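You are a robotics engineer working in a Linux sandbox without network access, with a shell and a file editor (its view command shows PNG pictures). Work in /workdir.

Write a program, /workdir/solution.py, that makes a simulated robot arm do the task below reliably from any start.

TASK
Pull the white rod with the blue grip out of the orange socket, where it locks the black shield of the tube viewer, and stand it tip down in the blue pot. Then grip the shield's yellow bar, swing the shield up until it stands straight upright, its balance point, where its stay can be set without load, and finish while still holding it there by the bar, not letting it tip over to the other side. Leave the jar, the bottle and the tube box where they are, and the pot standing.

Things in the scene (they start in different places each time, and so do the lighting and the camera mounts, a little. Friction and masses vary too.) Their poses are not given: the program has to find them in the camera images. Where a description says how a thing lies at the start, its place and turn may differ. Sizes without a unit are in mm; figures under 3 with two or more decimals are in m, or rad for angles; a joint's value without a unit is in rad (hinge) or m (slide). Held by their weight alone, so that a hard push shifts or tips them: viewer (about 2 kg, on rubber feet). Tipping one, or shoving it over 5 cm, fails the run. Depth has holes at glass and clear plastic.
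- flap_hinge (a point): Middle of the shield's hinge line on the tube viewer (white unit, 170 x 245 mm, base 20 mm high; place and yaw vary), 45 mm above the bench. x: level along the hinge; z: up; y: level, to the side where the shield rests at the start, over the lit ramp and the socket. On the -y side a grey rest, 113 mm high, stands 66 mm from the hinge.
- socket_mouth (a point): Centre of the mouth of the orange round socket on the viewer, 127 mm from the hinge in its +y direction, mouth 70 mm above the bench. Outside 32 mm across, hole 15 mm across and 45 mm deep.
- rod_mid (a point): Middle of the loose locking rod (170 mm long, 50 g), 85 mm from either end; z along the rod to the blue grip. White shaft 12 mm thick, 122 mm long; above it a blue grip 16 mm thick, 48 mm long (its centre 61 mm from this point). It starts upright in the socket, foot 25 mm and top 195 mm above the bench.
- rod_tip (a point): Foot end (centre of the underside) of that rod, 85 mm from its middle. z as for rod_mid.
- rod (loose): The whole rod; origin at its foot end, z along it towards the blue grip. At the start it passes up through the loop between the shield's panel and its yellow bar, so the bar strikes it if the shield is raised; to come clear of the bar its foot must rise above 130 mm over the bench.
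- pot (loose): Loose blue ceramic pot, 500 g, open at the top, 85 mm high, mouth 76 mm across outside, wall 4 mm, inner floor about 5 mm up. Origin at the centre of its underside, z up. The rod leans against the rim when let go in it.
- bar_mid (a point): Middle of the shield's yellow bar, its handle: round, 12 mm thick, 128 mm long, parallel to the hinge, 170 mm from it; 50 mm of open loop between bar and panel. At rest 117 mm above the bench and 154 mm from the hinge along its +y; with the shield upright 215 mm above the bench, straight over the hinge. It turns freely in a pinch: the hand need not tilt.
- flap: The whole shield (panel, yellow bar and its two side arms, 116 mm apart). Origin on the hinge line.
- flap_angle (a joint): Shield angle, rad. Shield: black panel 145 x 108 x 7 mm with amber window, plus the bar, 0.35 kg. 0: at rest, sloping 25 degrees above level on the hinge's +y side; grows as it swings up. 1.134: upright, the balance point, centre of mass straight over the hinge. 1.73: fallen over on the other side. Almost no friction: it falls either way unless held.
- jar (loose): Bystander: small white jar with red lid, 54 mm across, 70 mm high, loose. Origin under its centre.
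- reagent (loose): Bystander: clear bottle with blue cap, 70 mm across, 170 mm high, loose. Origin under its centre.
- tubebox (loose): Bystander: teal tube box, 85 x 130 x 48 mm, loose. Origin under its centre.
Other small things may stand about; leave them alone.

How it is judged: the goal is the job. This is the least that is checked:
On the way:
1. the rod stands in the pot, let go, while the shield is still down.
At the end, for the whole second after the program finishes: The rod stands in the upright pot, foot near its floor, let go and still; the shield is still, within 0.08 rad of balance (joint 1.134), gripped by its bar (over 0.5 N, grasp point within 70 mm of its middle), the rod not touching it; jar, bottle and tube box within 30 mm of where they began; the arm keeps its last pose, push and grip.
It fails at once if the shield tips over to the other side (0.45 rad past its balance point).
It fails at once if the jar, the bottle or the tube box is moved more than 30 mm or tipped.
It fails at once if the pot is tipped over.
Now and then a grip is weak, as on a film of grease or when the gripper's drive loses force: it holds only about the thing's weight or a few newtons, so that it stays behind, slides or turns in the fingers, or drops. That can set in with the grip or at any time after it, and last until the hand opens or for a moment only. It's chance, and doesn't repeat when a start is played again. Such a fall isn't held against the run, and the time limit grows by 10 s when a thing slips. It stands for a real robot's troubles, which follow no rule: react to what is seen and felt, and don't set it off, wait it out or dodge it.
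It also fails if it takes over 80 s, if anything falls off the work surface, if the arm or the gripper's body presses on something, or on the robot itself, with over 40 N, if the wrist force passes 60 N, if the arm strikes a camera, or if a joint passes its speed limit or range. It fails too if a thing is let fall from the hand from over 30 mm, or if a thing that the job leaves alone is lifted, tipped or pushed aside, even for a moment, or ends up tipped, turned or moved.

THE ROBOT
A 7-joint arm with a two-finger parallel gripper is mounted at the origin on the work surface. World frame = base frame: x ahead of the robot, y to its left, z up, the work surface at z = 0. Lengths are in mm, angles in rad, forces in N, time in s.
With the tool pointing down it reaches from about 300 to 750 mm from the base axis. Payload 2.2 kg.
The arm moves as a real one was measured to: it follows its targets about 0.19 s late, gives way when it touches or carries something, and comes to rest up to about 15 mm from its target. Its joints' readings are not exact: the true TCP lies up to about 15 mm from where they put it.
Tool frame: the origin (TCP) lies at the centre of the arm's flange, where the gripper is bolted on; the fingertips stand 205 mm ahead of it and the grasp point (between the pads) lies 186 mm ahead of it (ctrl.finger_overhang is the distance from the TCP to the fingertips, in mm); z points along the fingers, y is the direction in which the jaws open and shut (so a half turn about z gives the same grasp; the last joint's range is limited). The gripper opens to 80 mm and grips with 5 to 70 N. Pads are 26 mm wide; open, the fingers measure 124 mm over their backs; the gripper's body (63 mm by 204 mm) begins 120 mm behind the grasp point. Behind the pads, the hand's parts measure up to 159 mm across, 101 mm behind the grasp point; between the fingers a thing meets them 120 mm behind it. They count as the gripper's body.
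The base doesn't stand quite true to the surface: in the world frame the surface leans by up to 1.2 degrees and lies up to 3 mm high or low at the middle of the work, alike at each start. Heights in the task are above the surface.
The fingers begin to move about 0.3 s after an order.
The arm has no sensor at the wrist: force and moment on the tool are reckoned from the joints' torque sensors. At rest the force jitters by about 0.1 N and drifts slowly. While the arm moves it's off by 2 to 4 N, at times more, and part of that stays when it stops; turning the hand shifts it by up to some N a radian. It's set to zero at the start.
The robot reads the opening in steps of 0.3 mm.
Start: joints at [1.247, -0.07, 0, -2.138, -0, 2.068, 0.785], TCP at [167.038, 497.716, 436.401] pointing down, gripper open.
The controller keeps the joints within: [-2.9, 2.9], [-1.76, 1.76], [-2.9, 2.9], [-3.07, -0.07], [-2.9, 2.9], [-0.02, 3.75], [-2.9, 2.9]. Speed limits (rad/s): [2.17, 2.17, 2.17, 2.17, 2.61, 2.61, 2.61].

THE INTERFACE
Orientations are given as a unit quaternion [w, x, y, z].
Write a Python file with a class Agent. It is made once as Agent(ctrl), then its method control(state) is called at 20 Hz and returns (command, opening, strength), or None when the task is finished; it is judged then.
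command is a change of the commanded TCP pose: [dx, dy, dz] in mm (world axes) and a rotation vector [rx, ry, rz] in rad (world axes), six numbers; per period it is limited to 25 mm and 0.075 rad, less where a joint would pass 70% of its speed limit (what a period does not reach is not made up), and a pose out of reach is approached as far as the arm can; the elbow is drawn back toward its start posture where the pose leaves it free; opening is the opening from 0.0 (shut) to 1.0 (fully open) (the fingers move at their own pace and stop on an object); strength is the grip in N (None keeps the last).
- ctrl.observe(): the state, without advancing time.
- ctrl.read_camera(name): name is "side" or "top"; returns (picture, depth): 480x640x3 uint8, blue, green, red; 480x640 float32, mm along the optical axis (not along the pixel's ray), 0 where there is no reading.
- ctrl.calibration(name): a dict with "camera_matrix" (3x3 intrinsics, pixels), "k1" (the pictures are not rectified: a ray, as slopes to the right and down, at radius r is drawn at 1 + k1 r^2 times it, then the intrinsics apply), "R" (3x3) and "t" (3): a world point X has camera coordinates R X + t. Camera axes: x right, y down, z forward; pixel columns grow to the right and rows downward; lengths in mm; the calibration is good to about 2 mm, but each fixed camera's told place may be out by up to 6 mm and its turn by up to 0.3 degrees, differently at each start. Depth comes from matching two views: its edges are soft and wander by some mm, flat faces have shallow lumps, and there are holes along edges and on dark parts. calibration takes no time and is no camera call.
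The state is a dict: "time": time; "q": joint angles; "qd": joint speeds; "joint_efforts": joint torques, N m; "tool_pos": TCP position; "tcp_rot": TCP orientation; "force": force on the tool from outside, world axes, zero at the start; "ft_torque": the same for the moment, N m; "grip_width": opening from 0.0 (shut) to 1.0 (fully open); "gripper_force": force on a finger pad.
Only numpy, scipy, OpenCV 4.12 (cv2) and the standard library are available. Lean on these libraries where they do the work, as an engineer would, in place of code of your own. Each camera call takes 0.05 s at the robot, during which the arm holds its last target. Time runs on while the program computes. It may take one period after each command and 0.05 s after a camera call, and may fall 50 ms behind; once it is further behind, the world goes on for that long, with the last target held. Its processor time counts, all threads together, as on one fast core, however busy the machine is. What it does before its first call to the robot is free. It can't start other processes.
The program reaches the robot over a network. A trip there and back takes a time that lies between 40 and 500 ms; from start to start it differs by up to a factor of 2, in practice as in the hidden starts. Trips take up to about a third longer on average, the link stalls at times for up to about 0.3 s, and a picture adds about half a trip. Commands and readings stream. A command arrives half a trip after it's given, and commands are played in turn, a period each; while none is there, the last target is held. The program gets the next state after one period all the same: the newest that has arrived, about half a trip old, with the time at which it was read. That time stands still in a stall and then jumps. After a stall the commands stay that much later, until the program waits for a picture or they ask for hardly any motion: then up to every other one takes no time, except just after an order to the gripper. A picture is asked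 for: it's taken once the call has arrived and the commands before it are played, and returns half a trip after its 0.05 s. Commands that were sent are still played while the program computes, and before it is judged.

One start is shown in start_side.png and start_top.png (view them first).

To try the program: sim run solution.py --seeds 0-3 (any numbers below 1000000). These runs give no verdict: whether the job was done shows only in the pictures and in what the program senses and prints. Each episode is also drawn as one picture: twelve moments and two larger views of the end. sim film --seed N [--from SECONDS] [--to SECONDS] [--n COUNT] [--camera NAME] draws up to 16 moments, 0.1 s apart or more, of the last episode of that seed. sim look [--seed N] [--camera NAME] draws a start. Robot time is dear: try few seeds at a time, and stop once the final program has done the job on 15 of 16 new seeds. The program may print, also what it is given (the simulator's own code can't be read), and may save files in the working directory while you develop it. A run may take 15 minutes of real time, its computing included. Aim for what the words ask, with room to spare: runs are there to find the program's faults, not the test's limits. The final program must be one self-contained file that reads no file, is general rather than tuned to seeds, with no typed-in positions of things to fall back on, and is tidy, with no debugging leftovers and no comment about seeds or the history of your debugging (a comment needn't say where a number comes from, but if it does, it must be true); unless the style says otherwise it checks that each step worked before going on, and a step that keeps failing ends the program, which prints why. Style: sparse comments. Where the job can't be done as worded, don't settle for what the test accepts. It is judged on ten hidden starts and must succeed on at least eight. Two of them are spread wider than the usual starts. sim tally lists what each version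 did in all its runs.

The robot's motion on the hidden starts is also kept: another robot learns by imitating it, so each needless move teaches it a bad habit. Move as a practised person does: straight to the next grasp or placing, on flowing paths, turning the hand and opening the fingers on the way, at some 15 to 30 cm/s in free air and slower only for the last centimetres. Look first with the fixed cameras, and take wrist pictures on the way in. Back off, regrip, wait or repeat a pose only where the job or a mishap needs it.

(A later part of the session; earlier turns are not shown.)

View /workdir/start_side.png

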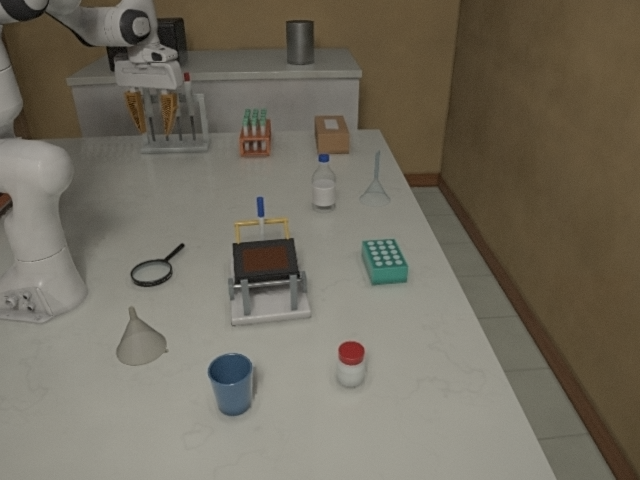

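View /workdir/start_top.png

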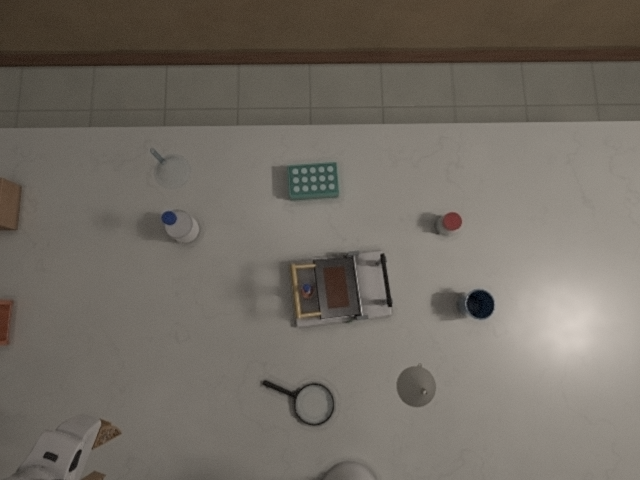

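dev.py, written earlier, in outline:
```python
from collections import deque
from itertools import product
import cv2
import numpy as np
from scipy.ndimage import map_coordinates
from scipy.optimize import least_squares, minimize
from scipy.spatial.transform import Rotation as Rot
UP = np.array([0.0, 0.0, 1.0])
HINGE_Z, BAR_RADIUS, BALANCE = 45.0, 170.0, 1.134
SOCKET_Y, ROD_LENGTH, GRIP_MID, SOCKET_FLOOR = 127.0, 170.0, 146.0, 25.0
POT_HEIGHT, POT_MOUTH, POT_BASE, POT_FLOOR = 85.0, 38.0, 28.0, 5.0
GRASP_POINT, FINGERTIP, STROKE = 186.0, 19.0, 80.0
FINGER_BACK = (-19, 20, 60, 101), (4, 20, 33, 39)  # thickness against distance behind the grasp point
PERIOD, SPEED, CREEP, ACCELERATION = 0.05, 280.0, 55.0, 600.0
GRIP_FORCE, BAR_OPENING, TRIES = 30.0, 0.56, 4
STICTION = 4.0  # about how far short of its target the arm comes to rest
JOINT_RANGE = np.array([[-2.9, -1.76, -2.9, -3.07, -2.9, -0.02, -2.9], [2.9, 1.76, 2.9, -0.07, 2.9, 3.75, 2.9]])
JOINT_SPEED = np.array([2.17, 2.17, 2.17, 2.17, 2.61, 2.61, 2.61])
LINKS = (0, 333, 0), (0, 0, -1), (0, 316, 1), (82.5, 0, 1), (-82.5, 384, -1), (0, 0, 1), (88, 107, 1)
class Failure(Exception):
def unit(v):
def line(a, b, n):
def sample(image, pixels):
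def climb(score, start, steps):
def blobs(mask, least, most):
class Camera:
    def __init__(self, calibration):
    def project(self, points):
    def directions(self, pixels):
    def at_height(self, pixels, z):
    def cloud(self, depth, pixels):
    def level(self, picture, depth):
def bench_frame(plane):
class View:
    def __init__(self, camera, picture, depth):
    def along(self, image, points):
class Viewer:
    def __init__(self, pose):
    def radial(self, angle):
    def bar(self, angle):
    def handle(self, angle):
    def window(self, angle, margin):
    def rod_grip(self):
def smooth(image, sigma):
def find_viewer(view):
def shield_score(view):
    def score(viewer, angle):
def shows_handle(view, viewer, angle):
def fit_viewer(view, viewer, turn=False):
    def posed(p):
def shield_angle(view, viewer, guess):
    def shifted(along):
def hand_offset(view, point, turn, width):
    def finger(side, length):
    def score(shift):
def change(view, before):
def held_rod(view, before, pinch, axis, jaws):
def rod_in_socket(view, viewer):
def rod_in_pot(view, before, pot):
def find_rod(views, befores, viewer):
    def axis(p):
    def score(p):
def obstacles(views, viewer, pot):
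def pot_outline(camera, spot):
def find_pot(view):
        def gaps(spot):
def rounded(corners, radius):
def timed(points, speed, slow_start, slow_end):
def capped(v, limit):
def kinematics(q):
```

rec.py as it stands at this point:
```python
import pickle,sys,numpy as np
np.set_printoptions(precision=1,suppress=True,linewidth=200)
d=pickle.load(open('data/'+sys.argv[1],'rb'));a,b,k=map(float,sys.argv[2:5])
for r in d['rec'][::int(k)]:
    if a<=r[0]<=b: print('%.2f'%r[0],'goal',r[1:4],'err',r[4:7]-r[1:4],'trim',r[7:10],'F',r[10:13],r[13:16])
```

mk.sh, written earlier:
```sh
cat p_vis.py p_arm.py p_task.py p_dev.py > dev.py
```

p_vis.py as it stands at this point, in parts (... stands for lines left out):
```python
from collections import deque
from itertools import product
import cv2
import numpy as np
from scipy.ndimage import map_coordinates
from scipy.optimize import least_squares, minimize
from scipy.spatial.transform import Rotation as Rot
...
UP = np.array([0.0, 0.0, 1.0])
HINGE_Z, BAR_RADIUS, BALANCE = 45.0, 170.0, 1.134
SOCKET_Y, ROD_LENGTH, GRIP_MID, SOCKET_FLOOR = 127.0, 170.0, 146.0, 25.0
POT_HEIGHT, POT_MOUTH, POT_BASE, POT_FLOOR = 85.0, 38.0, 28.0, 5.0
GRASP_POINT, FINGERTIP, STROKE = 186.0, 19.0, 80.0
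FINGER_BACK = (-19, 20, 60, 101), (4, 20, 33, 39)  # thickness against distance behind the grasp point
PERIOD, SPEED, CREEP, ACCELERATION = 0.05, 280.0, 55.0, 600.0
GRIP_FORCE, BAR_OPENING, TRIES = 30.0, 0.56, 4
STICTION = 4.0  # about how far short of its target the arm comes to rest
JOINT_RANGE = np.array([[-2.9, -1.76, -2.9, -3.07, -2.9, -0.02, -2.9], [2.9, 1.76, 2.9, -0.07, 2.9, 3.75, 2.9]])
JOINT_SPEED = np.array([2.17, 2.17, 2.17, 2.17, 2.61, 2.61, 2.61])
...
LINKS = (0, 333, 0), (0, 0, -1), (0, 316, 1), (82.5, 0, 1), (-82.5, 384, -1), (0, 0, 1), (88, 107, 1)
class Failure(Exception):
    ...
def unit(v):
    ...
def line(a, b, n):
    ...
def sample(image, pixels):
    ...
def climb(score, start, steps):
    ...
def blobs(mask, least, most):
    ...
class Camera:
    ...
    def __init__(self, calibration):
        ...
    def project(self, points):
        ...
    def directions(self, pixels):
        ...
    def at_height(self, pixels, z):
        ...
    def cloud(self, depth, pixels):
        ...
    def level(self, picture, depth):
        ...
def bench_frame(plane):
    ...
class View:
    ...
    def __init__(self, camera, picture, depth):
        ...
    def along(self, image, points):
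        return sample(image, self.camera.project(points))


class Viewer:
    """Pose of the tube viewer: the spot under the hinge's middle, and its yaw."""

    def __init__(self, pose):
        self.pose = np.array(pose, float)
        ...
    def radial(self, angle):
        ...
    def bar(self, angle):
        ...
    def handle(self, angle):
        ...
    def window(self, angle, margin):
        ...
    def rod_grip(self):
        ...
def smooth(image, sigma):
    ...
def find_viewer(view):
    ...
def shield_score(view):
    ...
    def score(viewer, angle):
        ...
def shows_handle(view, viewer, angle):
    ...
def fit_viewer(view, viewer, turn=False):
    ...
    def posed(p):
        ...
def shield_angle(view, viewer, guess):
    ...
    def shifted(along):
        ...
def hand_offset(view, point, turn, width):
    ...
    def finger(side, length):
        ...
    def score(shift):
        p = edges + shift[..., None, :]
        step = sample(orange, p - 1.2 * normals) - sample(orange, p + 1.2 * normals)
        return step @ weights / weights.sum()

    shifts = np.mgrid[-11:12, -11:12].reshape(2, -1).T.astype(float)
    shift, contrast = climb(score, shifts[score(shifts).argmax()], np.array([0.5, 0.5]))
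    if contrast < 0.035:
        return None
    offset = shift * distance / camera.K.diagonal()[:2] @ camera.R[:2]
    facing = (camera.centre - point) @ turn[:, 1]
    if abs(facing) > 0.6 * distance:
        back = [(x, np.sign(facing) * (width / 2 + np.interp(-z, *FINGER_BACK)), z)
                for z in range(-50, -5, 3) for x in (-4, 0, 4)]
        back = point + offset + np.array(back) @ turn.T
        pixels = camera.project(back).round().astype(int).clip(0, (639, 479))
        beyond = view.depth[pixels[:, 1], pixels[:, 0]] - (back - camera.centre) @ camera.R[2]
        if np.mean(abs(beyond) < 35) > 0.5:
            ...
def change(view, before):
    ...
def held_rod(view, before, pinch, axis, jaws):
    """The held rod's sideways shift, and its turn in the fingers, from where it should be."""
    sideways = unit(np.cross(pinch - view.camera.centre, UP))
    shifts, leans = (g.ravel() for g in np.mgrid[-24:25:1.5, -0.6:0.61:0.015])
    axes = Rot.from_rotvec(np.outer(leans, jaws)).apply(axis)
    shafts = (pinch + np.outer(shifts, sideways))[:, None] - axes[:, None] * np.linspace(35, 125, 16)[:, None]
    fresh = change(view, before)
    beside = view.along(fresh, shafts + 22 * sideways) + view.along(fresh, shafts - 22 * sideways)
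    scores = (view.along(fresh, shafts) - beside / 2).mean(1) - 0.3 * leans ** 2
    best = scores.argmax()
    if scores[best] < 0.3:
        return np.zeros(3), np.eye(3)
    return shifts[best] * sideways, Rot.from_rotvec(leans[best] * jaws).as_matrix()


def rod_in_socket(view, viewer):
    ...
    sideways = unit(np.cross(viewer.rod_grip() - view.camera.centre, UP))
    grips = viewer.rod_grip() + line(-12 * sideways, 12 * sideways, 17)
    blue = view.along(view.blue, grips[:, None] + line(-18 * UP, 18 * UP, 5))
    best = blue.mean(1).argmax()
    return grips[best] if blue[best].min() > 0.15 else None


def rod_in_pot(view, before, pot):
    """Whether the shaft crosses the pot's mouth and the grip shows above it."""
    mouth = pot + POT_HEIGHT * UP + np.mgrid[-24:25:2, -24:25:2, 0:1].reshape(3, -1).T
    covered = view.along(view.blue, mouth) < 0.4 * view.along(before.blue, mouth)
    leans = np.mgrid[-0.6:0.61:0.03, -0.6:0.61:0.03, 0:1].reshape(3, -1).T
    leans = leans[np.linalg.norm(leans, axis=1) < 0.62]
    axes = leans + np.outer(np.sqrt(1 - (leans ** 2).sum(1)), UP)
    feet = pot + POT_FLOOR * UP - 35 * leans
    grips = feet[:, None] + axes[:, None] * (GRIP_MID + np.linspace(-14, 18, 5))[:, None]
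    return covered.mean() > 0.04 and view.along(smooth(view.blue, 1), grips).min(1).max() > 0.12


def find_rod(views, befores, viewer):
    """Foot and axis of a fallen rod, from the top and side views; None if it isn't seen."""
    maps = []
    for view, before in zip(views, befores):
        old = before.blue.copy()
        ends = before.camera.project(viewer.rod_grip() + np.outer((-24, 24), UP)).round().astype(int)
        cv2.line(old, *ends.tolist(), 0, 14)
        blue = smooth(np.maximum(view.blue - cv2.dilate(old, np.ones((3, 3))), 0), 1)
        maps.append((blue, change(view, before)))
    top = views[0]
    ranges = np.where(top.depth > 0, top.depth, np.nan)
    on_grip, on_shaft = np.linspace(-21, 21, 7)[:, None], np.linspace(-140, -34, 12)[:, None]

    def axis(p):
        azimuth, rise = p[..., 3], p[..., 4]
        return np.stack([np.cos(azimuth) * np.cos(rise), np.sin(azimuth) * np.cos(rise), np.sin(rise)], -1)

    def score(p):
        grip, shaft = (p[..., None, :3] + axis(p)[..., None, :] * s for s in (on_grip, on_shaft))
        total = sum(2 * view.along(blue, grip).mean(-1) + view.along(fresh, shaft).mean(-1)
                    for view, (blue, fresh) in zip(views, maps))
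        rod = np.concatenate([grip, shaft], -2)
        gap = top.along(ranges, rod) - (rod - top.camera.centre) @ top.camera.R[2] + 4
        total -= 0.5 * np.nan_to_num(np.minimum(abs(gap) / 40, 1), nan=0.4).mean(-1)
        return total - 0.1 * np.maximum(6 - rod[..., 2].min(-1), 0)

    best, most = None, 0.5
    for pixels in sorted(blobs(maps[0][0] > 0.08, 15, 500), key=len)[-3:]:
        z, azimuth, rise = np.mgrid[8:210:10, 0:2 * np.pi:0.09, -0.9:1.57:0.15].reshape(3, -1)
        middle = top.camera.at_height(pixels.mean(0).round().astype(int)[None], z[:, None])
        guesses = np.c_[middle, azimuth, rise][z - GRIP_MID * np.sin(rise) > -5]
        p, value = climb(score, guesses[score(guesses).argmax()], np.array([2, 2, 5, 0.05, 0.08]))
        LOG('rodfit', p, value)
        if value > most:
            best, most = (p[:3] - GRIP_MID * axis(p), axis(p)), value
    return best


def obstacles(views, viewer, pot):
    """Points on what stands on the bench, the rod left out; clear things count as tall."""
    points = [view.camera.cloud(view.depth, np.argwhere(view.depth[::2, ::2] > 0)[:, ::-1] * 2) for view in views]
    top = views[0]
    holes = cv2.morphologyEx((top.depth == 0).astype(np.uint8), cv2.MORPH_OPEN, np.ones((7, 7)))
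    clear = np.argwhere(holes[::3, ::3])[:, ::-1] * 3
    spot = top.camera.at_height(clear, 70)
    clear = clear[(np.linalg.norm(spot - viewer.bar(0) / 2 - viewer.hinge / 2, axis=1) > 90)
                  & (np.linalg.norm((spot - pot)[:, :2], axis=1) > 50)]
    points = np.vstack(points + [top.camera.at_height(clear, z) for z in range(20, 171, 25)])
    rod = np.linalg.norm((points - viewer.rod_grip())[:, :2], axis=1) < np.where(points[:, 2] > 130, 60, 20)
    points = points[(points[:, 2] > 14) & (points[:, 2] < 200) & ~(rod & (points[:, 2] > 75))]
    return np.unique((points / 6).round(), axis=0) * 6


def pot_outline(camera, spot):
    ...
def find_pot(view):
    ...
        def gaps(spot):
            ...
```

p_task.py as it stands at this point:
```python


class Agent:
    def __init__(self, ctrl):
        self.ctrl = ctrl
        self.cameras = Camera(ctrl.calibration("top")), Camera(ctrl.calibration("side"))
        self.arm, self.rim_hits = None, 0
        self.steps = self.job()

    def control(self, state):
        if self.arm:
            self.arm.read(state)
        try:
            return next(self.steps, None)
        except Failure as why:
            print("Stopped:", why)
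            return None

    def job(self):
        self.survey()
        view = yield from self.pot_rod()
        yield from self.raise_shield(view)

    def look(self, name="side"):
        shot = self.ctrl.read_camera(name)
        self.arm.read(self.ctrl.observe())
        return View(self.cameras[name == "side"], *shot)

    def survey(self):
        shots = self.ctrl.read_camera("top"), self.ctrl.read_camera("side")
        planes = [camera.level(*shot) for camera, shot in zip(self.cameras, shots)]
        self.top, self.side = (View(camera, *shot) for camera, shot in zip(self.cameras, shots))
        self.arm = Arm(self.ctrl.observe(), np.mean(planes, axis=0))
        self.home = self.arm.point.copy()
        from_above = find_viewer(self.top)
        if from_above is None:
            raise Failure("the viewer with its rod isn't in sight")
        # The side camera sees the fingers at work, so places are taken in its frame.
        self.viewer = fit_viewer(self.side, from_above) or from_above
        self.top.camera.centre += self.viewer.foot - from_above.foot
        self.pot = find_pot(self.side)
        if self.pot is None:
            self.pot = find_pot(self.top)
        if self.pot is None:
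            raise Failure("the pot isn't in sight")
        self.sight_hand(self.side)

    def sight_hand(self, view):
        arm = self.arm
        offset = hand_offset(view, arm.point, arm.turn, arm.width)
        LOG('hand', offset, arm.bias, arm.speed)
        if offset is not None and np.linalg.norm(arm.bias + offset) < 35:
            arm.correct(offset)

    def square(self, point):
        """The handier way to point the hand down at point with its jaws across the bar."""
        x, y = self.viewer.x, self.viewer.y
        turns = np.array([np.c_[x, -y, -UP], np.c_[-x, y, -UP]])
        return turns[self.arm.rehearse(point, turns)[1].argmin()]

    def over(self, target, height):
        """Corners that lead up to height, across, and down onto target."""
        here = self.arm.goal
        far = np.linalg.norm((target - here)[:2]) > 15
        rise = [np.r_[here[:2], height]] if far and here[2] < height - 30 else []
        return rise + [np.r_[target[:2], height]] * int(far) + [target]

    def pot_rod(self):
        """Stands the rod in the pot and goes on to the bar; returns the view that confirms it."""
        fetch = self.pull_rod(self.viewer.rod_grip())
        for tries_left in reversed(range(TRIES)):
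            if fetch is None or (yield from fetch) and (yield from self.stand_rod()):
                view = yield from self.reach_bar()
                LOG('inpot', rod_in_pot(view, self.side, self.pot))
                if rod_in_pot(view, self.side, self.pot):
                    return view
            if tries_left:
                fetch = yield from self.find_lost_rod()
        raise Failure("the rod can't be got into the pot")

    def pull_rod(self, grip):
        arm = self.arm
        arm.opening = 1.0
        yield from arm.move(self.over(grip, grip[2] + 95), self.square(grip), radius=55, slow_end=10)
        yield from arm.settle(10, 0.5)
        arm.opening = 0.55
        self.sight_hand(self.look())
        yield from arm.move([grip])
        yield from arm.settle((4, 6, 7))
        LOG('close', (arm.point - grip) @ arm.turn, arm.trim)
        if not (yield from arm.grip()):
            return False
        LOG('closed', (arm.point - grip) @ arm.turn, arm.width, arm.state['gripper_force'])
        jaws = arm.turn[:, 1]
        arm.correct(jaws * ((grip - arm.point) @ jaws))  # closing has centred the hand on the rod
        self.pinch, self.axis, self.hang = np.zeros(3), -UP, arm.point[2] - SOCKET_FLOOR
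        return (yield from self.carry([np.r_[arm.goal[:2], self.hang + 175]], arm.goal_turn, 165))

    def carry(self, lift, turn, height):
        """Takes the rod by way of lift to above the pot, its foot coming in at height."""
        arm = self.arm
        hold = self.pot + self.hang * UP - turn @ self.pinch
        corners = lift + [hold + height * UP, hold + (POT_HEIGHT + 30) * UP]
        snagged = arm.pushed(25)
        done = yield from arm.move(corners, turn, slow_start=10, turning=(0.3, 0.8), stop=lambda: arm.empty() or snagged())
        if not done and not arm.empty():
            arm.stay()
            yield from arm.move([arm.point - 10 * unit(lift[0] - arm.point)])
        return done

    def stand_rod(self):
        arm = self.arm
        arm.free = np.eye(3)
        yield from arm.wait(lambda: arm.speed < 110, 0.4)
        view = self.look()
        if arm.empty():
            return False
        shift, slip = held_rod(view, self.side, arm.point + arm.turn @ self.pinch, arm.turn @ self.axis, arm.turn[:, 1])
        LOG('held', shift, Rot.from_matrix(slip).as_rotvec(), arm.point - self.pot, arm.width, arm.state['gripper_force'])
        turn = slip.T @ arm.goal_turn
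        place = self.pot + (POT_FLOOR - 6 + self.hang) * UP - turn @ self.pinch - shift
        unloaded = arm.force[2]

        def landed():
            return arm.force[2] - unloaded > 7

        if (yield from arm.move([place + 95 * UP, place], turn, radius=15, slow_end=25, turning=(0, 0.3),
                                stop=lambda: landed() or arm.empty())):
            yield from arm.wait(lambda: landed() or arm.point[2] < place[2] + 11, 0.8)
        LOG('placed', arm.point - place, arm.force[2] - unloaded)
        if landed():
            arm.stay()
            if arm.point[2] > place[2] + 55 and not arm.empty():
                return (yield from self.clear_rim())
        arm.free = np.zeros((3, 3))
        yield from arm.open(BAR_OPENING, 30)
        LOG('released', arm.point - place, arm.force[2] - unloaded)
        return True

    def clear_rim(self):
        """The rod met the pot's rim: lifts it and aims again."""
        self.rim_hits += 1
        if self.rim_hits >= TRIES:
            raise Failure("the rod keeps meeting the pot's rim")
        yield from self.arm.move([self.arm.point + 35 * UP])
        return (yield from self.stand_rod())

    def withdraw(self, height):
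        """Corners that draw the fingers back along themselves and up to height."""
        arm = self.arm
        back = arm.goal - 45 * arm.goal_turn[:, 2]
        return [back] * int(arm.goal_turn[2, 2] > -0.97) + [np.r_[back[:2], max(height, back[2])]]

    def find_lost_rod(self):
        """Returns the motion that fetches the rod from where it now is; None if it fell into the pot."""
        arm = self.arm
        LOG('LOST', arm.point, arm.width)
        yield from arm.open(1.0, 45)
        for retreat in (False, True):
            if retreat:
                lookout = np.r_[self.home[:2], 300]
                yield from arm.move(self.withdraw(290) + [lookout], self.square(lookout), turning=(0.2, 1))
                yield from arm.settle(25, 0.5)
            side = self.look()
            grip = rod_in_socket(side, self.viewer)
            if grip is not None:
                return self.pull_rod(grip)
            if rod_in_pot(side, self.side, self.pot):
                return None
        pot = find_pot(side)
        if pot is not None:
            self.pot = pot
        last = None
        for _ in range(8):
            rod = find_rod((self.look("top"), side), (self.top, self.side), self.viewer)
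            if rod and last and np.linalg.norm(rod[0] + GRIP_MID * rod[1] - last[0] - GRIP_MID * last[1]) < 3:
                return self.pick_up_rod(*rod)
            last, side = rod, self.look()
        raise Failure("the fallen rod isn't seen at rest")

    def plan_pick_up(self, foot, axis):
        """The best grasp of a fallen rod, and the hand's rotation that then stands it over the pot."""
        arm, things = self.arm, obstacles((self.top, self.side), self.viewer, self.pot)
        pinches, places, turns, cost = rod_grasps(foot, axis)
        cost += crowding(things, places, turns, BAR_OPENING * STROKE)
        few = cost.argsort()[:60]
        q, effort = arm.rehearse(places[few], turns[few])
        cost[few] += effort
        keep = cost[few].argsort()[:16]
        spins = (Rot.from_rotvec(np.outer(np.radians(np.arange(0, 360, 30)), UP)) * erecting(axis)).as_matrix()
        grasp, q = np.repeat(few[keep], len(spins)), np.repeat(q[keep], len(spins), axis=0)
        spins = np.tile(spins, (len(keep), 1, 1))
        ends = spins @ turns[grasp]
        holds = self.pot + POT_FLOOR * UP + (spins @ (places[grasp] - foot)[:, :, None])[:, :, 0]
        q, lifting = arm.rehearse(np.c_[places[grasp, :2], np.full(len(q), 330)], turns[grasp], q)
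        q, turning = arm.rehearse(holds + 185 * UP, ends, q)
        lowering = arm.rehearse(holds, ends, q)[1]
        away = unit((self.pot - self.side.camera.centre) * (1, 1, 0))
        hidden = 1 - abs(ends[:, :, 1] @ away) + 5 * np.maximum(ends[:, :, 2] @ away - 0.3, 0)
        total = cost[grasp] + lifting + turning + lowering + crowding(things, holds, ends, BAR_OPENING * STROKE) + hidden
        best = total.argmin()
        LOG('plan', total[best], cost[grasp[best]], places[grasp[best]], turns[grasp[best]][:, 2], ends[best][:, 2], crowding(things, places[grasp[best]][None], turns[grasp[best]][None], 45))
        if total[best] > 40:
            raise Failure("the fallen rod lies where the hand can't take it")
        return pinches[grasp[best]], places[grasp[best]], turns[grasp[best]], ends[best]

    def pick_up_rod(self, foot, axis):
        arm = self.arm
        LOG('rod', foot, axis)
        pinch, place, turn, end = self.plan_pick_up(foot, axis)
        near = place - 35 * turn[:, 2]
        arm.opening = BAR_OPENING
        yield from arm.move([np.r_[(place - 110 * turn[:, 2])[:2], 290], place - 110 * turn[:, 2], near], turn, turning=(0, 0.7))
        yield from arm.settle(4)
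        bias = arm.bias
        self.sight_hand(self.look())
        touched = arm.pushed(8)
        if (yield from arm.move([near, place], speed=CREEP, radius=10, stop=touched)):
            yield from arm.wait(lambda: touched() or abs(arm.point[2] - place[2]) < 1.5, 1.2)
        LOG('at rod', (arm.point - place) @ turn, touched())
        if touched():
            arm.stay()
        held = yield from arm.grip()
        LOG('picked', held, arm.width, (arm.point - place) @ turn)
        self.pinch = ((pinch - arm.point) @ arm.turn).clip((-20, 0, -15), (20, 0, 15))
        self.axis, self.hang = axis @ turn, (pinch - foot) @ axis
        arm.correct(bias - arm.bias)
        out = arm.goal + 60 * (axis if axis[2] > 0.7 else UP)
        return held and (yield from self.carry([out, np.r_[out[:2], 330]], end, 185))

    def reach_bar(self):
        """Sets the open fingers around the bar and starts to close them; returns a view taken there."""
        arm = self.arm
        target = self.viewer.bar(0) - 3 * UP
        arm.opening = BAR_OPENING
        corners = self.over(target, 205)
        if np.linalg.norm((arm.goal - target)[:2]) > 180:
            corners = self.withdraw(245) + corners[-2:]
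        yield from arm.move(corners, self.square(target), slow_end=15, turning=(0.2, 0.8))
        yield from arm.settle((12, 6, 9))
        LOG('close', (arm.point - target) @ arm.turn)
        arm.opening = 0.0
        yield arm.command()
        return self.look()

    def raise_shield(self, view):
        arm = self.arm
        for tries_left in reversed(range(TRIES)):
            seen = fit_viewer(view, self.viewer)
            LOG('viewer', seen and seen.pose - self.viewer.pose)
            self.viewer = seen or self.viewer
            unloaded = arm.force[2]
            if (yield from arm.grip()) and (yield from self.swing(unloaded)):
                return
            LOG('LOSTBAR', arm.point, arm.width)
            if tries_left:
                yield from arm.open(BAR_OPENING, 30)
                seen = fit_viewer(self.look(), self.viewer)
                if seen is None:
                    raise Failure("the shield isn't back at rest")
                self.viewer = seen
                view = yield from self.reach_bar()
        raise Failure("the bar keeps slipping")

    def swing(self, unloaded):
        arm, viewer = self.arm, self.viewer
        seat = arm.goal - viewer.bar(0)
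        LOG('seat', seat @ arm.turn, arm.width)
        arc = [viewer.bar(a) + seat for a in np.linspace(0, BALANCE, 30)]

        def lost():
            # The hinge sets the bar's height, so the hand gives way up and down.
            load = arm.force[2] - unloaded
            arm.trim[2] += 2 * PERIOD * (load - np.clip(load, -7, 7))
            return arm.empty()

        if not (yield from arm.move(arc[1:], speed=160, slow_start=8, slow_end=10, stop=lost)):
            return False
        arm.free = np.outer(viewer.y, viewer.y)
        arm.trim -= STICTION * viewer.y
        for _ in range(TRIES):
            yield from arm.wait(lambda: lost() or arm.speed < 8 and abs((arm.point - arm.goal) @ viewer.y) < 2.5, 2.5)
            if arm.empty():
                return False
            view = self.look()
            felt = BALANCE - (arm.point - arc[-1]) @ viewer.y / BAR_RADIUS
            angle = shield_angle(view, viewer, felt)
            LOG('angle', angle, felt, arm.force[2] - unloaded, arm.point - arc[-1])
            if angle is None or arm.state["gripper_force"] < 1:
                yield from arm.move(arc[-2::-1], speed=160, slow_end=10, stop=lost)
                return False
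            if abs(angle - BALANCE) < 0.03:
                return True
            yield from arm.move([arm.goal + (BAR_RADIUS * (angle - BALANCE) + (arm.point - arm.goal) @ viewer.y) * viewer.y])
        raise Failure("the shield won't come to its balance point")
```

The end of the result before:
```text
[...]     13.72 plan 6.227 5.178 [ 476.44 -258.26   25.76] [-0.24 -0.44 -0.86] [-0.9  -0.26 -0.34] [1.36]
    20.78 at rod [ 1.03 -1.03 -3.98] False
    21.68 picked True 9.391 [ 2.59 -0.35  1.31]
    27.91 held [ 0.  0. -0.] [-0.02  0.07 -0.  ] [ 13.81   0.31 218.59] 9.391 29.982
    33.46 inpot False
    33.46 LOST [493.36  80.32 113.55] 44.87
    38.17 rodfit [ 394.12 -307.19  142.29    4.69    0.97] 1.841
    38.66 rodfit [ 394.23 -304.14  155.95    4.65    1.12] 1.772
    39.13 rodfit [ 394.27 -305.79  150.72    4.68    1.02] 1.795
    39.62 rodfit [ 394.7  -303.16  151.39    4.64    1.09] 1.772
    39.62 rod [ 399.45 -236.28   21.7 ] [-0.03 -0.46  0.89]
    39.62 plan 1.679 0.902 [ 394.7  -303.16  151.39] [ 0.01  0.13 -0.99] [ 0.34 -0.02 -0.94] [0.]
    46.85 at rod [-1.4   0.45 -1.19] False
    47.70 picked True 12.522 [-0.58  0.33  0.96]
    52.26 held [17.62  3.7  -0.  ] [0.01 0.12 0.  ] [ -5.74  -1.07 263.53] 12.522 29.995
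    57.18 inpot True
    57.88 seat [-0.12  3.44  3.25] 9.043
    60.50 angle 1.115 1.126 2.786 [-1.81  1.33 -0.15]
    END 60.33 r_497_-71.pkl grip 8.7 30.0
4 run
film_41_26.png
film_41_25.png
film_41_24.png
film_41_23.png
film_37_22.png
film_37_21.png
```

```bash
cd /workdir; python3 - <<'E'
import pickle
from dev import *
rows=[]
for f,P,ks in(('r_469_70',[494,-80,30],(5,6,-1)),('r_497_-71',[440,-270,60],(5,6,-1))):
    d=pickle.load(open(f'data/{f}.pkl','rb'));cams={n:Camera(c) for n,c in d['cal'].items()}
    print([(i,p[0],round(p[2]['time'],1)) for i,p in enumerate(d['pics'])])
    T=[]
    for t,n in ((12,'top'),(12,'side'),(18 if f[2:5]=='469' else 33.5,'side'),(39,'top')):
        p=min([p for p in d['pics'] if p[0]==n],key=lambda p:abs(p[2]['time']-t));c=cams[n].project(np.array(P,float))
        T.append(cv2.resize(cv2.getRectSubPix(p[1][0],(150,170),tuple(c)),None,fx=3,fy=3,interpolation=cv2.INTER_CUBIC))
    rows.append(np.hstack(T))
cv2.imwrite('a.png',np.vstack(rows))
E
python3 rec.py r_625_-1.pkl 14.7 17 2;python3 rec.py r_605_75.pkl 24.5 29 3
```

View /workdir/a.png

```text
[(0, 'top', 0.2), (1, 'side', 0.4), (2, 'side', 3.4), (3, 'side', 8.0), (4, 'side', 11.6), (5, 'top', 11.8), (6, 'side', 12.1), (7, 'top', 12.3), (8, 'side', 16.8), (9, 'side', 20.5), (10, 'side', 24.7), (11, 'top', 24.9), (12, 'side', 25.1), (13, 'top', 25.3), (14, 'side', 29.8), (15, 'side', 33.5), (16, 'side', 37.7), (17, 'top', 37.9), (18, 'side', 38.2), (19, 'top', 38.4), (20, 'side', 43.2)]
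[(0, 'top', 0.2), (1, 'side', 0.4), (2, 'side', 3.8), (3, 'side', 8.1), (4, 'side', 12.0), (5, 'top', 12.2), (6, 'side', 12.5), (7, 'top', 12.7), (8, 'side', 13.0), (9, 'top', 13.2), (10, 'side', 13.6), (11, 'top', 13.7), (12, 'side', 18.8), (13, 'side', 27.9), (14, 'side', 33.5), (15, 'side', 34.3), (16, 'side', 38.0), (17, 'top', 38.2), (18, 'side', 38.5), (19, 'top', 38.7), (20, 'side', 39.0), (21, 'top', 39.1), (22, 'side', 39.5), (23, 'top', 39.6), (24, 'side', 45.0), (25, 'side', 52.3), (26, 'side', 57.2), (27, 'side', 60.5)]
14.70 goal [657.6 149.5 113.9] err [-0.8 -1.3  4.5] trim [3.5 0.2 0.2] F [ 3.2 -1.7  0.7] [13.6  0.2  0. ]
14.80 goal [657.6 149.5 113.9] err [-0.5 -0.5  4.3] trim [3.5 0.2 0.2] F [ 1.9 -1.3  3.1] [ 8.7 30.   0. ]
14.90 goal [657.  148.6 119.3] err [ 0.1  0.5 -1.1] trim [0.  0.  0.2] F [ 1.8 -2.3  4.3] [ 8.7 30.   0. ]
15.00 goal [656.5 146.7 123.2] err [ 0.5  2.4 -5. ] trim [0.  0.  0.2] F [ 1.7 -2.1  4.8] [ 8.7 30.   0. ]
15.10 goal [655.8 143.1 130.1] err [  1.3   6.  -12. ] trim [0.  0.  0.2] F [ 1.5 -2.   5.4] [ 8.7 30.   0. ]
15.20 goal [654.3 136.  141.7] err [  2.8  13.  -23.4] trim [0.  0.  0.2] F [ 1.8 -1.6  2.6] [ 8.7 30.   0. ]
15.30 goal [652.3 126.8 154.3] err [  4.9  22.2 -35.9] trim [0.  0.  0.2] F [ 2.2 -0.4 -0.5] [ 8.7 30.   0. ]
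15.40 goal [650.1 116.4 166.1] err [  7.3  32.2 -46.8] trim [0.  0.  0.2] F [ 0.   0.6 -1.5] [ 8.7 30.   0. ]
15.50 goal [647.6 105.  176.8] err [ 10.2  41.2 -53.1] trim [0.  0.  0.2] F [ 2.8  1.3 -1.9] [13.6  0.6  0. ]
15.60 goal [645.   92.6 186.3] err [ 15.2  45.7 -52.2] trim [0.  0.  0.2] F [ 2.1  0.6 -1.2] [23.   0.7  0. ]
15.70 goal [642.2  79.5 194.7] err [ 18.7  48.1 -46.7] trim [0.  0.  0.2] F [2.1 0.6 0.2] [32.7  0.6  0. ]
15.79 goal [639.2  65.6 201.8] err [ 21.1  50.6 -40.8] trim [0.  0.  0.2] F [1.7 0.9 0.3] [41.7  0.6  0. ]
15.90 goal [636.1  51.2 207.5] err [ 21.6  51.5 -32.9] trim [0.  0.  0.2] F [1.2 2.6 1.9] [47.3  1.4  0. ]
16.00 goal [632.9  36.3 211.8] err [ 22.3  55.3 -25.7] trim [0.  0.  0.2] F [2.1 3.7 2. ] [48.   1.6  0. ]
16.10 goal [629.7  21.2 214.6] err [ 23.3  59.9 -18. ] trim [0.  0.  0.2] F [2.9 6.  4.9] [43.5  2.4  0. ]
16.20 goal [627.3  10.1 215.8] err [23.7 59.7 -8.9] trim [0.  0.  0.2] F [3.9 4.9 4.2] [34.1  1.6  0. ]
16.30 goal [626.    3.9 216.1] err [22.4 48.7 -3. ] trim [0.  0.  0.2] F [3.  2.3 2.5] [24.3  0.7  0. ]
16.40 goal [625.1  -0.3 216.3] err [19.7 32.5 -1.8] trim [0.  0.  0.2] F [2.7 0.6 0.1] [14.3  0.3  0. ]
16.50 goal [624.9  -1.5 216.3] err [16.2 16.3 -0.5] trim [-0.8 -3.9  0.8] F [ 1.1 -0.3  1.4] [ 8.7 30.   0. ]
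16.60 goal [624.9  -1.5 216.3] err [13.8  5.4  0.8] trim [-0.8 -3.9  0.8] F [ 2.3 -0.4  1.8] [ 8.7 30.   0. ]
16.69 goal [624.9  -1.5 216.3] err [12.7  0.3  1.1] trim [-0.8 -3.9  0.8] F [ 2.8 -0.   2.6] [ 8.7 30.   0. ]
16.80 goal [624.9  -1.5 216.3] err [12.1 -2.4  1.2] trim [-0.8 -3.9  0.8] F [3.  0.8 3.5] [ 8.7 30.   0. ]
16.90 goal [624.9  -1.5 216.3] err [11.9 -3.6  1.2] trim [-0.8 -3.8  0.8] F [3.1 1.  2.7] [ 8.7 30.   0. ]
24.91 goal [ 564.1 -360.9  254.8] err [-3.3  2.2 -1.4] trim [ 1.2 -1.2 -1.8] F [ 1.4  1.5 -1.9] [12.9 30.   0. ]
25.06 goal [ 567.5 -360.9  238. ] err [-6.7  2.1 15.4] trim [ 1.8 -1.6 -1.7] F [ 1.4  1.4 -2. ] [12.9 30.   0. ]
25.21 goal [ 568.3 -360.9  219.7] err [-5.2  1.2 33.1] trim [ 2.  -1.7 -1.7] F [ 1.2  1.7 -1. ] [12.9 30.   0. ]
25.36 goal [ 568.3 -360.9  201.4] err [ 3.2  1.9 36.9] trim [ 1.6 -1.7 -1.7] F [ 2.6  0.1 -1.8] [12.9 30.   0. ]
25.51 goal [ 572.4 -365.3  229.8] err [-1.  -5.6 -4.6] trim [ 0.   0.2 -1.6] F [ 1.6 -1.2  7.3] [12.9 30.   0. ]
25.66 goal [ 572.4 -365.3  244.4] err [ -3.  -11.  -29.1] trim [ 0.3  1.2 -1.1] F [ 1.5 -1.  -0.3] [12.9 30.   0. ]
25.81 goal [ 572.4 -365.3  259. ] err [ -2.1  -5.8 -47.7] trim [0.5 1.6 0.1] F [ 1.1 -0.5  0.4] [12.9 30.   0. ]
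25.96 goal [ 572.4 -365.3  261.9] err [  0.3  -4.7 -35.3] trim [0.5 2.1 1. ] F [0.6 0.2 0.9] [12.9 30.   0. ]
26.11 goal [ 572.4 -365.3  261.9] err [  0.2  -4.2 -14.9] trim [0.4 2.6 0.9] F [ 1.7 -0.2  1.7] [12.9 30.   0. ]
26.47 goal [ 570.9 -364.1  255.9] err [ 1.6 -3.6  3. ] trim [0.4 3.2 1. ] F [ 2.1 -0.9 -0.6] [12.9 30.   0. ]
26.62 goal [ 567.9 -361.8  240.7] err [ 4.6 -5.7 18. ] trim [0.2 3.5 1.2] F [ 2.  -0.9 -0.3] [12.9 30.   0. ]
26.77 goal [ 566.8 -361.   224.7] err [ 6.  -2.9 30.9] trim [-0.   3.4  1.2] F [ 2.1 -1.2  1.5] [12.9 30.   0. ]
26.92 goal [ 566.8 -361.   208.6] err [ 8.3  2.3 31.5] trim [-0.7  2.7  1.3] F [2.1 0.4 0.1] [12.9 30.   0. ]
27.07 goal [ 566.8 -361.   192.5] err [ 2.8 -6.1 32.9] trim [-1.2  2.7  1.4] F [ 1.2 -1.8 -1.2] [12.9 30.   0. ]
27.21 goal [ 566.8 -361.   176.4] err [ -2.6 -11.4  35.8] trim [-1.   3.4  1.4] F [ 0.8 -1.7 -1.8] [12.9 30.   0. ]
27.37 goal [ 566.8 -361.   166. ] err [-2.8 -5.5 29.6] trim [-0.6  4.   1.4] F [ 0.9  0.4 -1.1] [12.9 30.   0. ]
27.52 goal [ 566.8 -361.   158.1] err [-3.2  0.2 23.3] trim [-0.2  4.   1.5] F [ 0.9 -0.9 -0.6] [12.9 30.   0. ]
27.67 goal [ 566.8 -361.   150.1] err [-4.4  2.2 19.8] trim [0.5 3.5 1.5] F [ 0.4 -1.  -0.5] [12.9 30.   0. ]
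27.82 goal [ 566.8 -361.   144.7] err [-4.8  2.1 17.3] trim [1.5 2.9 1.5] F [ 0.6 -1.2  0.9] [12.9 30.   0. ]
27.97 goal [ 566.8 -361.   144.7] err [-4.7  1.6 10.3] trim [2.2 2.6 1.5] F [-0.7 -1.7  0.5] [12.9 30.   0.6]
28.11 goal [ 566.8 -361.   144.7] err [-4.   0.5  6.4] trim [2.2 2.6 1.5] F [-1.1 -0.9  5.6] [12.9 30.   0.6]
28.27 goal [ 566.8 -361.   144.7] err [-4.4  0.1  6.3] trim [2.2 2.6 1.5] F [-0.8 -0.6  5.7] [12.9 30.   0.6]
28.42 goal [ 566.8 -361.   144.7] err [-4.2  0.2  6.3] trim [2.2 2.6 1.5] F [-0.4 -0.4  4.1] [14.6  2.9  0.6]
28.56 goal [ 566.8 -361.   144.7] err [-3.3  2.   4.7] trim [2.2 2.6 1.5] F [0.3 0.7 1. ] [26.8  0.   0.6]
28.71 goal [ 567.2 -360.5  151.4] err [-3.1  2.8 -3.7] trim [3.  1.7 1.2] F [1.  0.4 0.3] [41.4  0.   0.6]
28.87 goal [ 568.3 -358.9  171.1] err [ -4.2   1.4 -23.9] trim [3.2 0.8 1.2] F [1.2 0.5 0.4] [44.5  0.   0.6]
```

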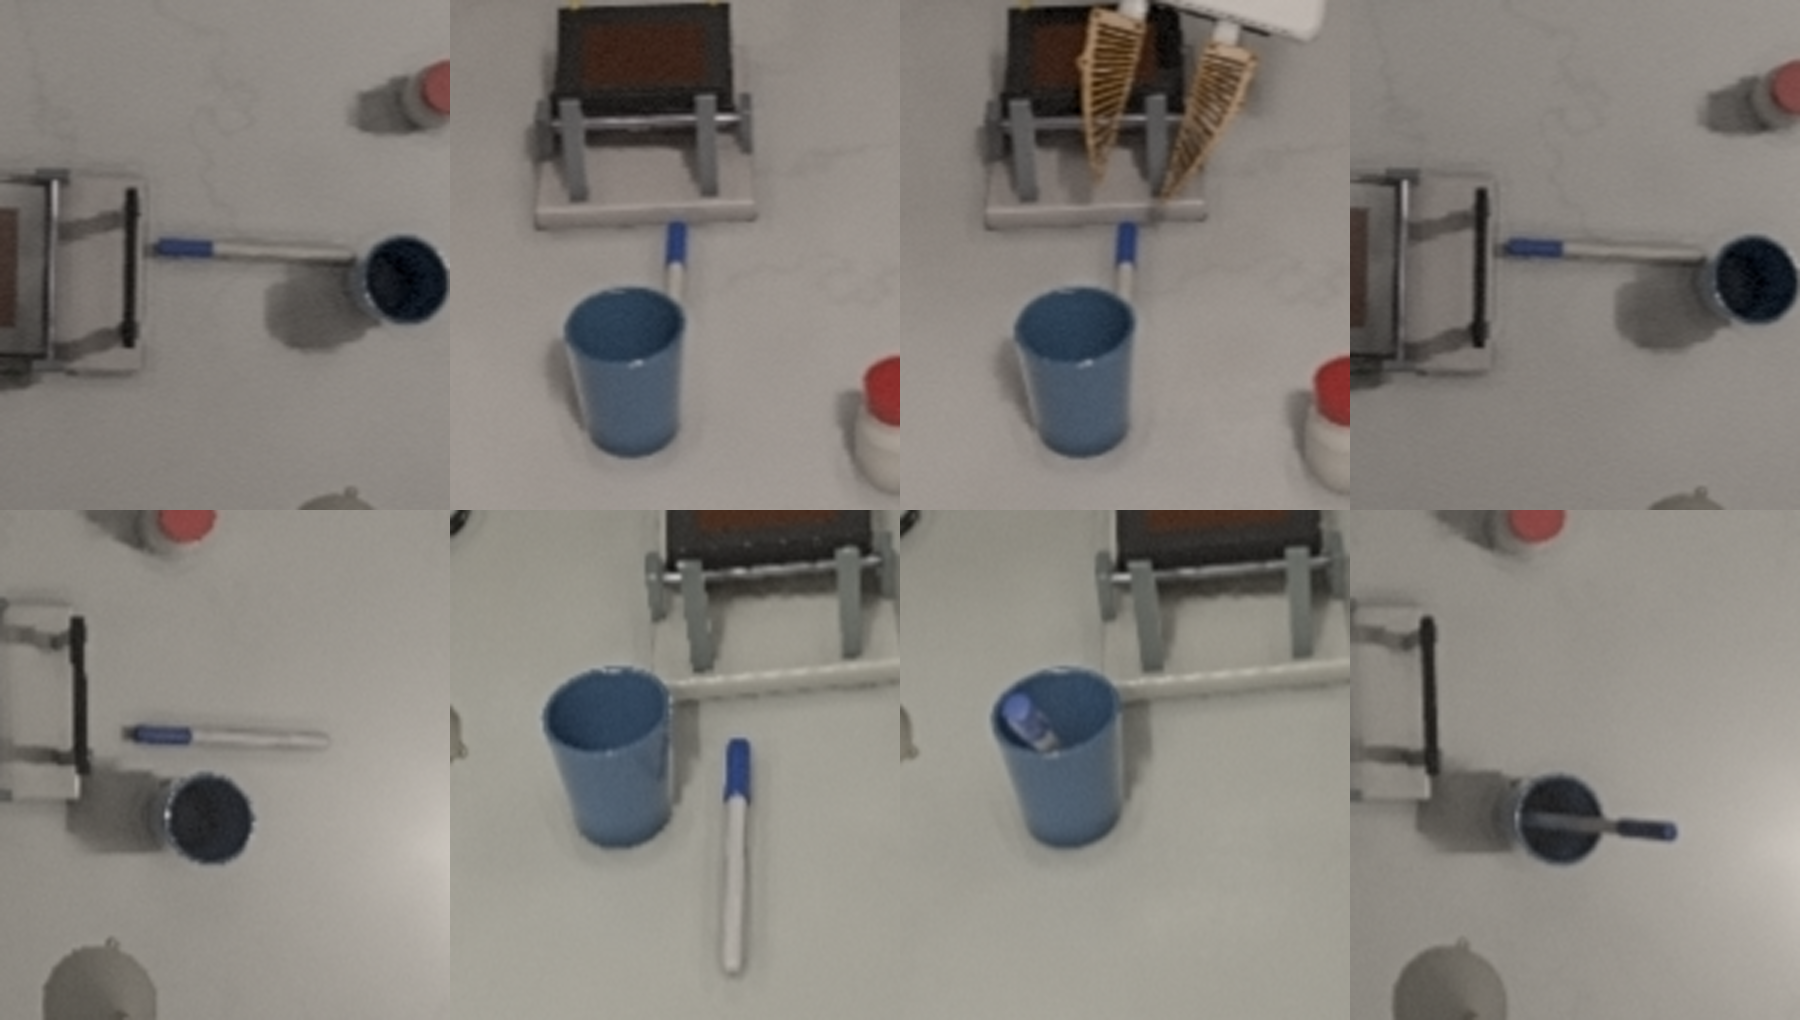

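```bash
cd /workdir; cat > sub.py <<'E'
def sub(f,pairs):
    s=open(f).read()
    for a,b in pairs:
        assert a in s,a
        s=s.replace(a,b)
    open(f,'w').write(s)
def block(f,a,b,new):
    s=open(f).read();i=s.index(a);j=s.index(b,i);open(f,'w').write(s[:i]+new+s[j:])
E
python3 - <<'E'
from sub import *
sub('p_vis.py',[('''        return sample(image, self.camera.project(points))
''','''        return sample(image, self.camera.project(points))

    def beyond(self, points):
        """How far behind each point the depth reading lies; nan where there is none."""
        pixels = self.camera.project(points).round().astype(int).clip(0, (639, 479))
        depth = self.depth[pixels[..., 1], pixels[..., 0]]
        return np.where(depth > 0, depth - (points - self.camera.centre) @ self.camera.R[2], np.nan)
'''),
('''        back = point + offset + np.array(back) @ turn.T
        pixels = camera.project(back).round().astype(int).clip(0, (639, 479))
        beyond = view.depth[pixels[:, 1], pixels[:, 0]] - (back - camera.centre) @ camera.R[2]
''','''        beyond = view.beyond(point + offset + np.array(back) @ turn.T)
'''),
("    ranges = np.where(top.depth > 0, top.depth, np.nan)\n",""),
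("if value > most","if value > most"),
])
block('p_vis.py','def rod_in_pot','def find_rod','''def rod_in_pot(view, before, pot):
    """Whether the shaft and its blue grip are seen rising from the pot, at any lean it allows."""
    leans = np.mgrid[-0.6:0.61:0.04, -0.6:0.61:0.04, 0:1].reshape(3, -1).T
    leans = leans[np.linalg.norm(leans, axis=1) < 0.62]
    axes = leans + np.outer(np.sqrt(1 - (leans ** 2).sum(1)), UP)
    feet = pot + POT_FLOOR * UP - 35 * leans + np.array([(0, 0, 0), (10, 0, 0), (-10, 0, 0)])[:, None]
    rods = feet[:, :, None] + axes[:, None] * np.linspace(85, 162, 12)[:, None]
    there = (view.along(change(view, before), rods) > 0.3) & ~(view.beyond(rods) > 60)
    blue = view.along(view.blue, rods[:, :, -4:]).min(-1) > 0.12
    return bool(np.any(blue & (there.mean(-1) > 0.8)))


''')
block('p_vis.py','    def score(p):\n        grip, shaft','def obstacles','''    def score(p):
        grip, shaft, past = (p[..., None, :3] + axis(p)[..., None, :] * s for s in (on_grip, on_shaft, past_foot))
        total = 0
        for view, before, (blue, fresh) in zip(views, befores, maps):
            shown = np.where(before.beyond(shaft) < -30, 0.5, view.along(fresh, shaft))
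            total += 2 * view.along(blue, grip).mean(-1) + shown.mean(-1) - 0.4 * view.along(fresh, past).mean(-1)
        rod = np.concatenate([grip, shaft], -2)
        total -= 1.5 * np.nan_to_num(np.minimum(abs(top.beyond(rod) + 4) / 40, 1), nan=0.3).mean(-1)
        return total - 0.1 * np.maximum(6 - rod[..., 2].min(-1), 0)

    def flat(p):
        return np.array([p[0], p[1], 8, p[2], 0.015])

    fits = []
    for pixels in sorted(blobs(maps[0][0] > 0.08, 15, 500), key=len)[-3:]:
        z, azimuth, rise = np.mgrid[8:210:10, 0:2 * np.pi:0.09, -0.9:1.57:0.15].reshape(3, -1)
        middle = top.camera.at_height(pixels.mean(0).round().astype(int)[None], z[:, None])
        guesses = np.c_[middle, azimuth, rise][z - GRIP_MID * np.sin(rise) > -5]
        scores = score(guesses)
        fits.append(climb(score, guesses[scores.argmax()], np.array([2, 2, 5, 0.05, 0.08])))
        lying = (guesses[:, 2] < 10) & (abs(guesses[:, 4]) < 0.05)
        p, value = climb(lambda p: score(flat(p)), guesses[lying][scores[lying].argmax(), [0, 1, 3]], np.array([2, 2, 0.05]))
        fits.append((flat(p), value + 0.3))  # flat on the bench is the likeliest way to lie
    LOG('rodfit', *fits)
    p, value = max(fits, key=lambda fit: fit[1], default=(None, 0))
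    return (p[:3] - GRIP_MID * axis(p), axis(p)) if value > 0.5 else None


''')
sub('p_vis.py',[("    on_grip, on_shaft = np.linspace(-21, 21, 7)[:, None], np.linspace(-140, -34, 12)[:, None]","    on_grip, on_shaft, past_foot = (np.linspace(*s)[:, None] for s in ((-21, 21, 7), (-140, -34, 12), (-175, -160, 3)))")])
block('p_task.py','    def stand_rod','        unloaded = arm.force[2]\n\n','''    def stand_rod(self):
        """Lowers the rod to the pot's floor and lets go; False if it is lost before."""
        arm = self.arm
        arm.free = np.eye(3)
        for _ in range(TRIES):
            yield from arm.wait(lambda: arm.speed < 110, 0.4)
            view = self.look()
            if arm.empty():
                return False
            shift, slip = held_rod(view, self.side, arm.point + arm.turn @ self.pinch, arm.turn @ self.axis, arm.turn[:, 1])
            LOG('held', shift, slip, arm.point - self.pot, arm.width, arm.state['gripper_force'])
            self.axis = Rot.from_rotvec([0, slip, 0]).apply(self.axis)
            turn = erecting(arm.goal_turn @ self.axis).as_matrix() @ arm.goal_turn
            place = self.pot + (POT_FLOOR - 6 + self.hang) * UP - turn @ self.pinch - shift
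            if abs(slip) > 0.12:
                yield from arm.move([place + 125 * UP], turn)
                yield from arm.settle(5)
            if (yield from self.lower_rod(place, turn)):
                arm.free = np.zeros((3, 3))
                yield from arm.open(BAR_OPENING, 30)
                return True
            yield from arm.move([arm.point + 35 * UP])
        raise Failure("the rod keeps meeting the pot's rim")

    def lower_rod(self, place, turn):
        """False if the rod is stopped well above the pot's floor."""
        arm = self.arm
''')
block('p_task.py',"        if landed():\n            arm.stay()","    def withdraw",'''        if not landed():
            return True
        arm.stay()
        return arm.point[2] < place[2] + 55

''')
sub('p_vis.py',[("return np.zeros(3), np.eye(3)","return np.zeros(3), 0.0"),("Rot.from_rotvec(leans[best] * jaws).as_matrix()","leans[best]")])
sub('p_task.py',[("self.arm, self.rim_hits = None, 0","self.arm = None"),
("                if rod_in_pot(view, self.side, self.pot):\n                    return view","                if rod_in_pot(view, self.side, self.pot) or rod_in_pot(self.look(\"top\"), self.top, self.pot):\n                    return view"),
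("                return self.pick_up_rod(*rod)","                potted = np.linalg.norm(rod[0] - self.pot) < POT_MOUTH and rod[1][2] > 0.7\n                return None if potted else self.pick_up_rod(*rod)"),
])
E
sh mk.sh; cat > v8.py <<'E'
import pickle,glob,time
import dev
from dev import *
dev.LOG=lambda *a:print('   ',*[(x[0],round(x[1],2)) for x in a[1:]])
for f in sorted(glob.glob('data/r_*.pkl')):
    d=pickle.load(open(f,'rb'));C={n:Camera(c) for n,c in d['cal'].items()};P=d['pics']
    C['top'].level(*P[0][1]);C['side'].level(*P[1][1]);V=[View(C[p[0]],*p[1]) for p in P];B={'top':V[0],'side':V[1]}
    v0=find_viewer(V[0]);v=fit_viewer(V[1],v0);C['top'].centre+=v.foot-v0.foot;pot=find_pot(V[1])
    print(f,''.join(('tT' if p[0]=='top' else 'sS')[rod_in_pot(x,B[p[0]],pot)] for p,x in zip(P,V)))
    ks=[k for k in range(2,len(P)) if P[k][0]=='top']
    for k in ks[:1]+ks[1:][-1:]: find_rod((V[k],V[k-1]),(V[0],V[1]),v)
E
python3 v8.py
```

```text
data/r_433_29.pkl tsssSS
data/r_453_125.pkl tsssSSS
data/r_469_17.pkl tsssSS
data/r_469_70.pkl tssssTstsssTsTssstsTs
    (array([492.45, -47.54,   7.68,   1.49,   0.01]), np.float64(2.65)) (array([493.2 , -44.59,   8.  ,   1.5 ,   0.01]), np.float64(3.0))
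    (array([492.79, -48.95,   7.99,   1.47,   0.01]), np.float64(2.62)) (array([493.07, -44.85,   8.  ,   1.49,   0.01]), np.float64(3.01))
data/r_480_152.pkl tsssssSS
data/r_491_-75.pkl tsssSS
data/r_495_184.pkl tsssssSS
data/r_497_-71.pkl tsssststststssSSSTSTSTSTSsSS
    (array([ 472.49, -227.83,    8.96,    1.6 ,    0.02]), np.float64(2.73)) (array([ 472.61, -227.84,    8.  ,    1.6 ,    0.01]), np.float64(3.01))
    (array([ 395.08, -301.46,  137.99,    4.64,    1.08]), np.float64(1.69)) (array([ 392.49, -346.67,    8.  ,    4.57,    0.01]), np.float64(0.39))
data/r_499_-31.pkl tsssSS
data/r_517_24.pkl tsssSS
data/r_517_53.pkl tsssSS
data/r_530_63.pkl tsssSS
data/r_534_23.pkl tsssSSS
data/r_536_137.pkl tsssssSS
data/r_543_94.pkl tsssSSS
data/r_546_112.pkl tsssSS
data/r_551_-3.pkl tsssSS
data/r_563_48.pkl tsssststsTssSS
    (array([ 556.98, -100.65,    8.28,    1.88,    0.02]), np.float64(2.37)) (array([ 556.99, -100.67,    8.  ,    1.87,    0.01]), np.float64(2.66))
    (array([ 557.8 , -100.76,    6.77,    1.89,   -0.  ]), np.float64(2.4)) (array([ 557.39, -100.97,    8.  ,    1.91,    0.01]), np.float64(2.69))
data/r_574_15.pkl tsssSSS
data/r_576_165.pkl tsssstsTssSS
    (array([ 375.72, -263.7 ,    6.24,    4.12,    0.  ]), np.float64(1.71)) (array([ 375.84, -264.15,    8.  ,    4.13,    0.01]), np.float64(1.95))
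    (array([ 377.26, -261.77,    6.32,    4.1 ,    0.  ]), np.float64(1.76)) (array([ 377.36, -261.83,    8.  ,    4.1 ,    0.01]), np.float64(2.03))
data/r_579_155.pkl tsssststssSS
    (array([ 557.55, -140.54,    8.02,    4.63,    0.  ]), np.float64(2.94)) (array([ 557.7 , -140.66,    8.  ,    4.6 ,    0.01]), np.float64(3.23))
    (array([ 558.16, -140.23,    6.11,    4.62,    0.  ]), np.float64(2.89)) (array([ 557.81, -139.91,    8.  ,    4.62,    0.01]), np.float64(3.17))
data/r_598_-19.pkl tsssSS
data/r_603_96.pkl tsssssSS
data/r_605_75.pkl tssssTsTsssSS
    (array([626.6 , 104.98,  99.54,   4.59,   0.04]), np.float64(2.86)) (array([645.4 , 103.95,   8.  ,   4.46,   0.01]), np.float64(0.71))
    (array([626.07, 106.1 ,  99.32,   4.59,   0.02]), np.float64(2.82)) (array([644.63, 104.63,   8.  ,   4.38,   0.01]), np.float64(0.79))
data/r_612_167.pkl tsssSS
data/r_625_-1.pkl tsssSS
data/r_679_112.pkl tssssstsTssSS
    (array([742.46, -92.96,   6.02,   5.51,  -0.  ]), np.float64(3.02)) (array([741.73, -94.63,   8.  ,   5.5 ,   0.01]), np.float64(3.28))
    (array([741.73, -93.86,   6.22,   5.49,   0.  ]), np.float64(3.11)) (array([741.08, -94.67,   8.  ,   5.48,   0.01]), np.float64(3.35))
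```

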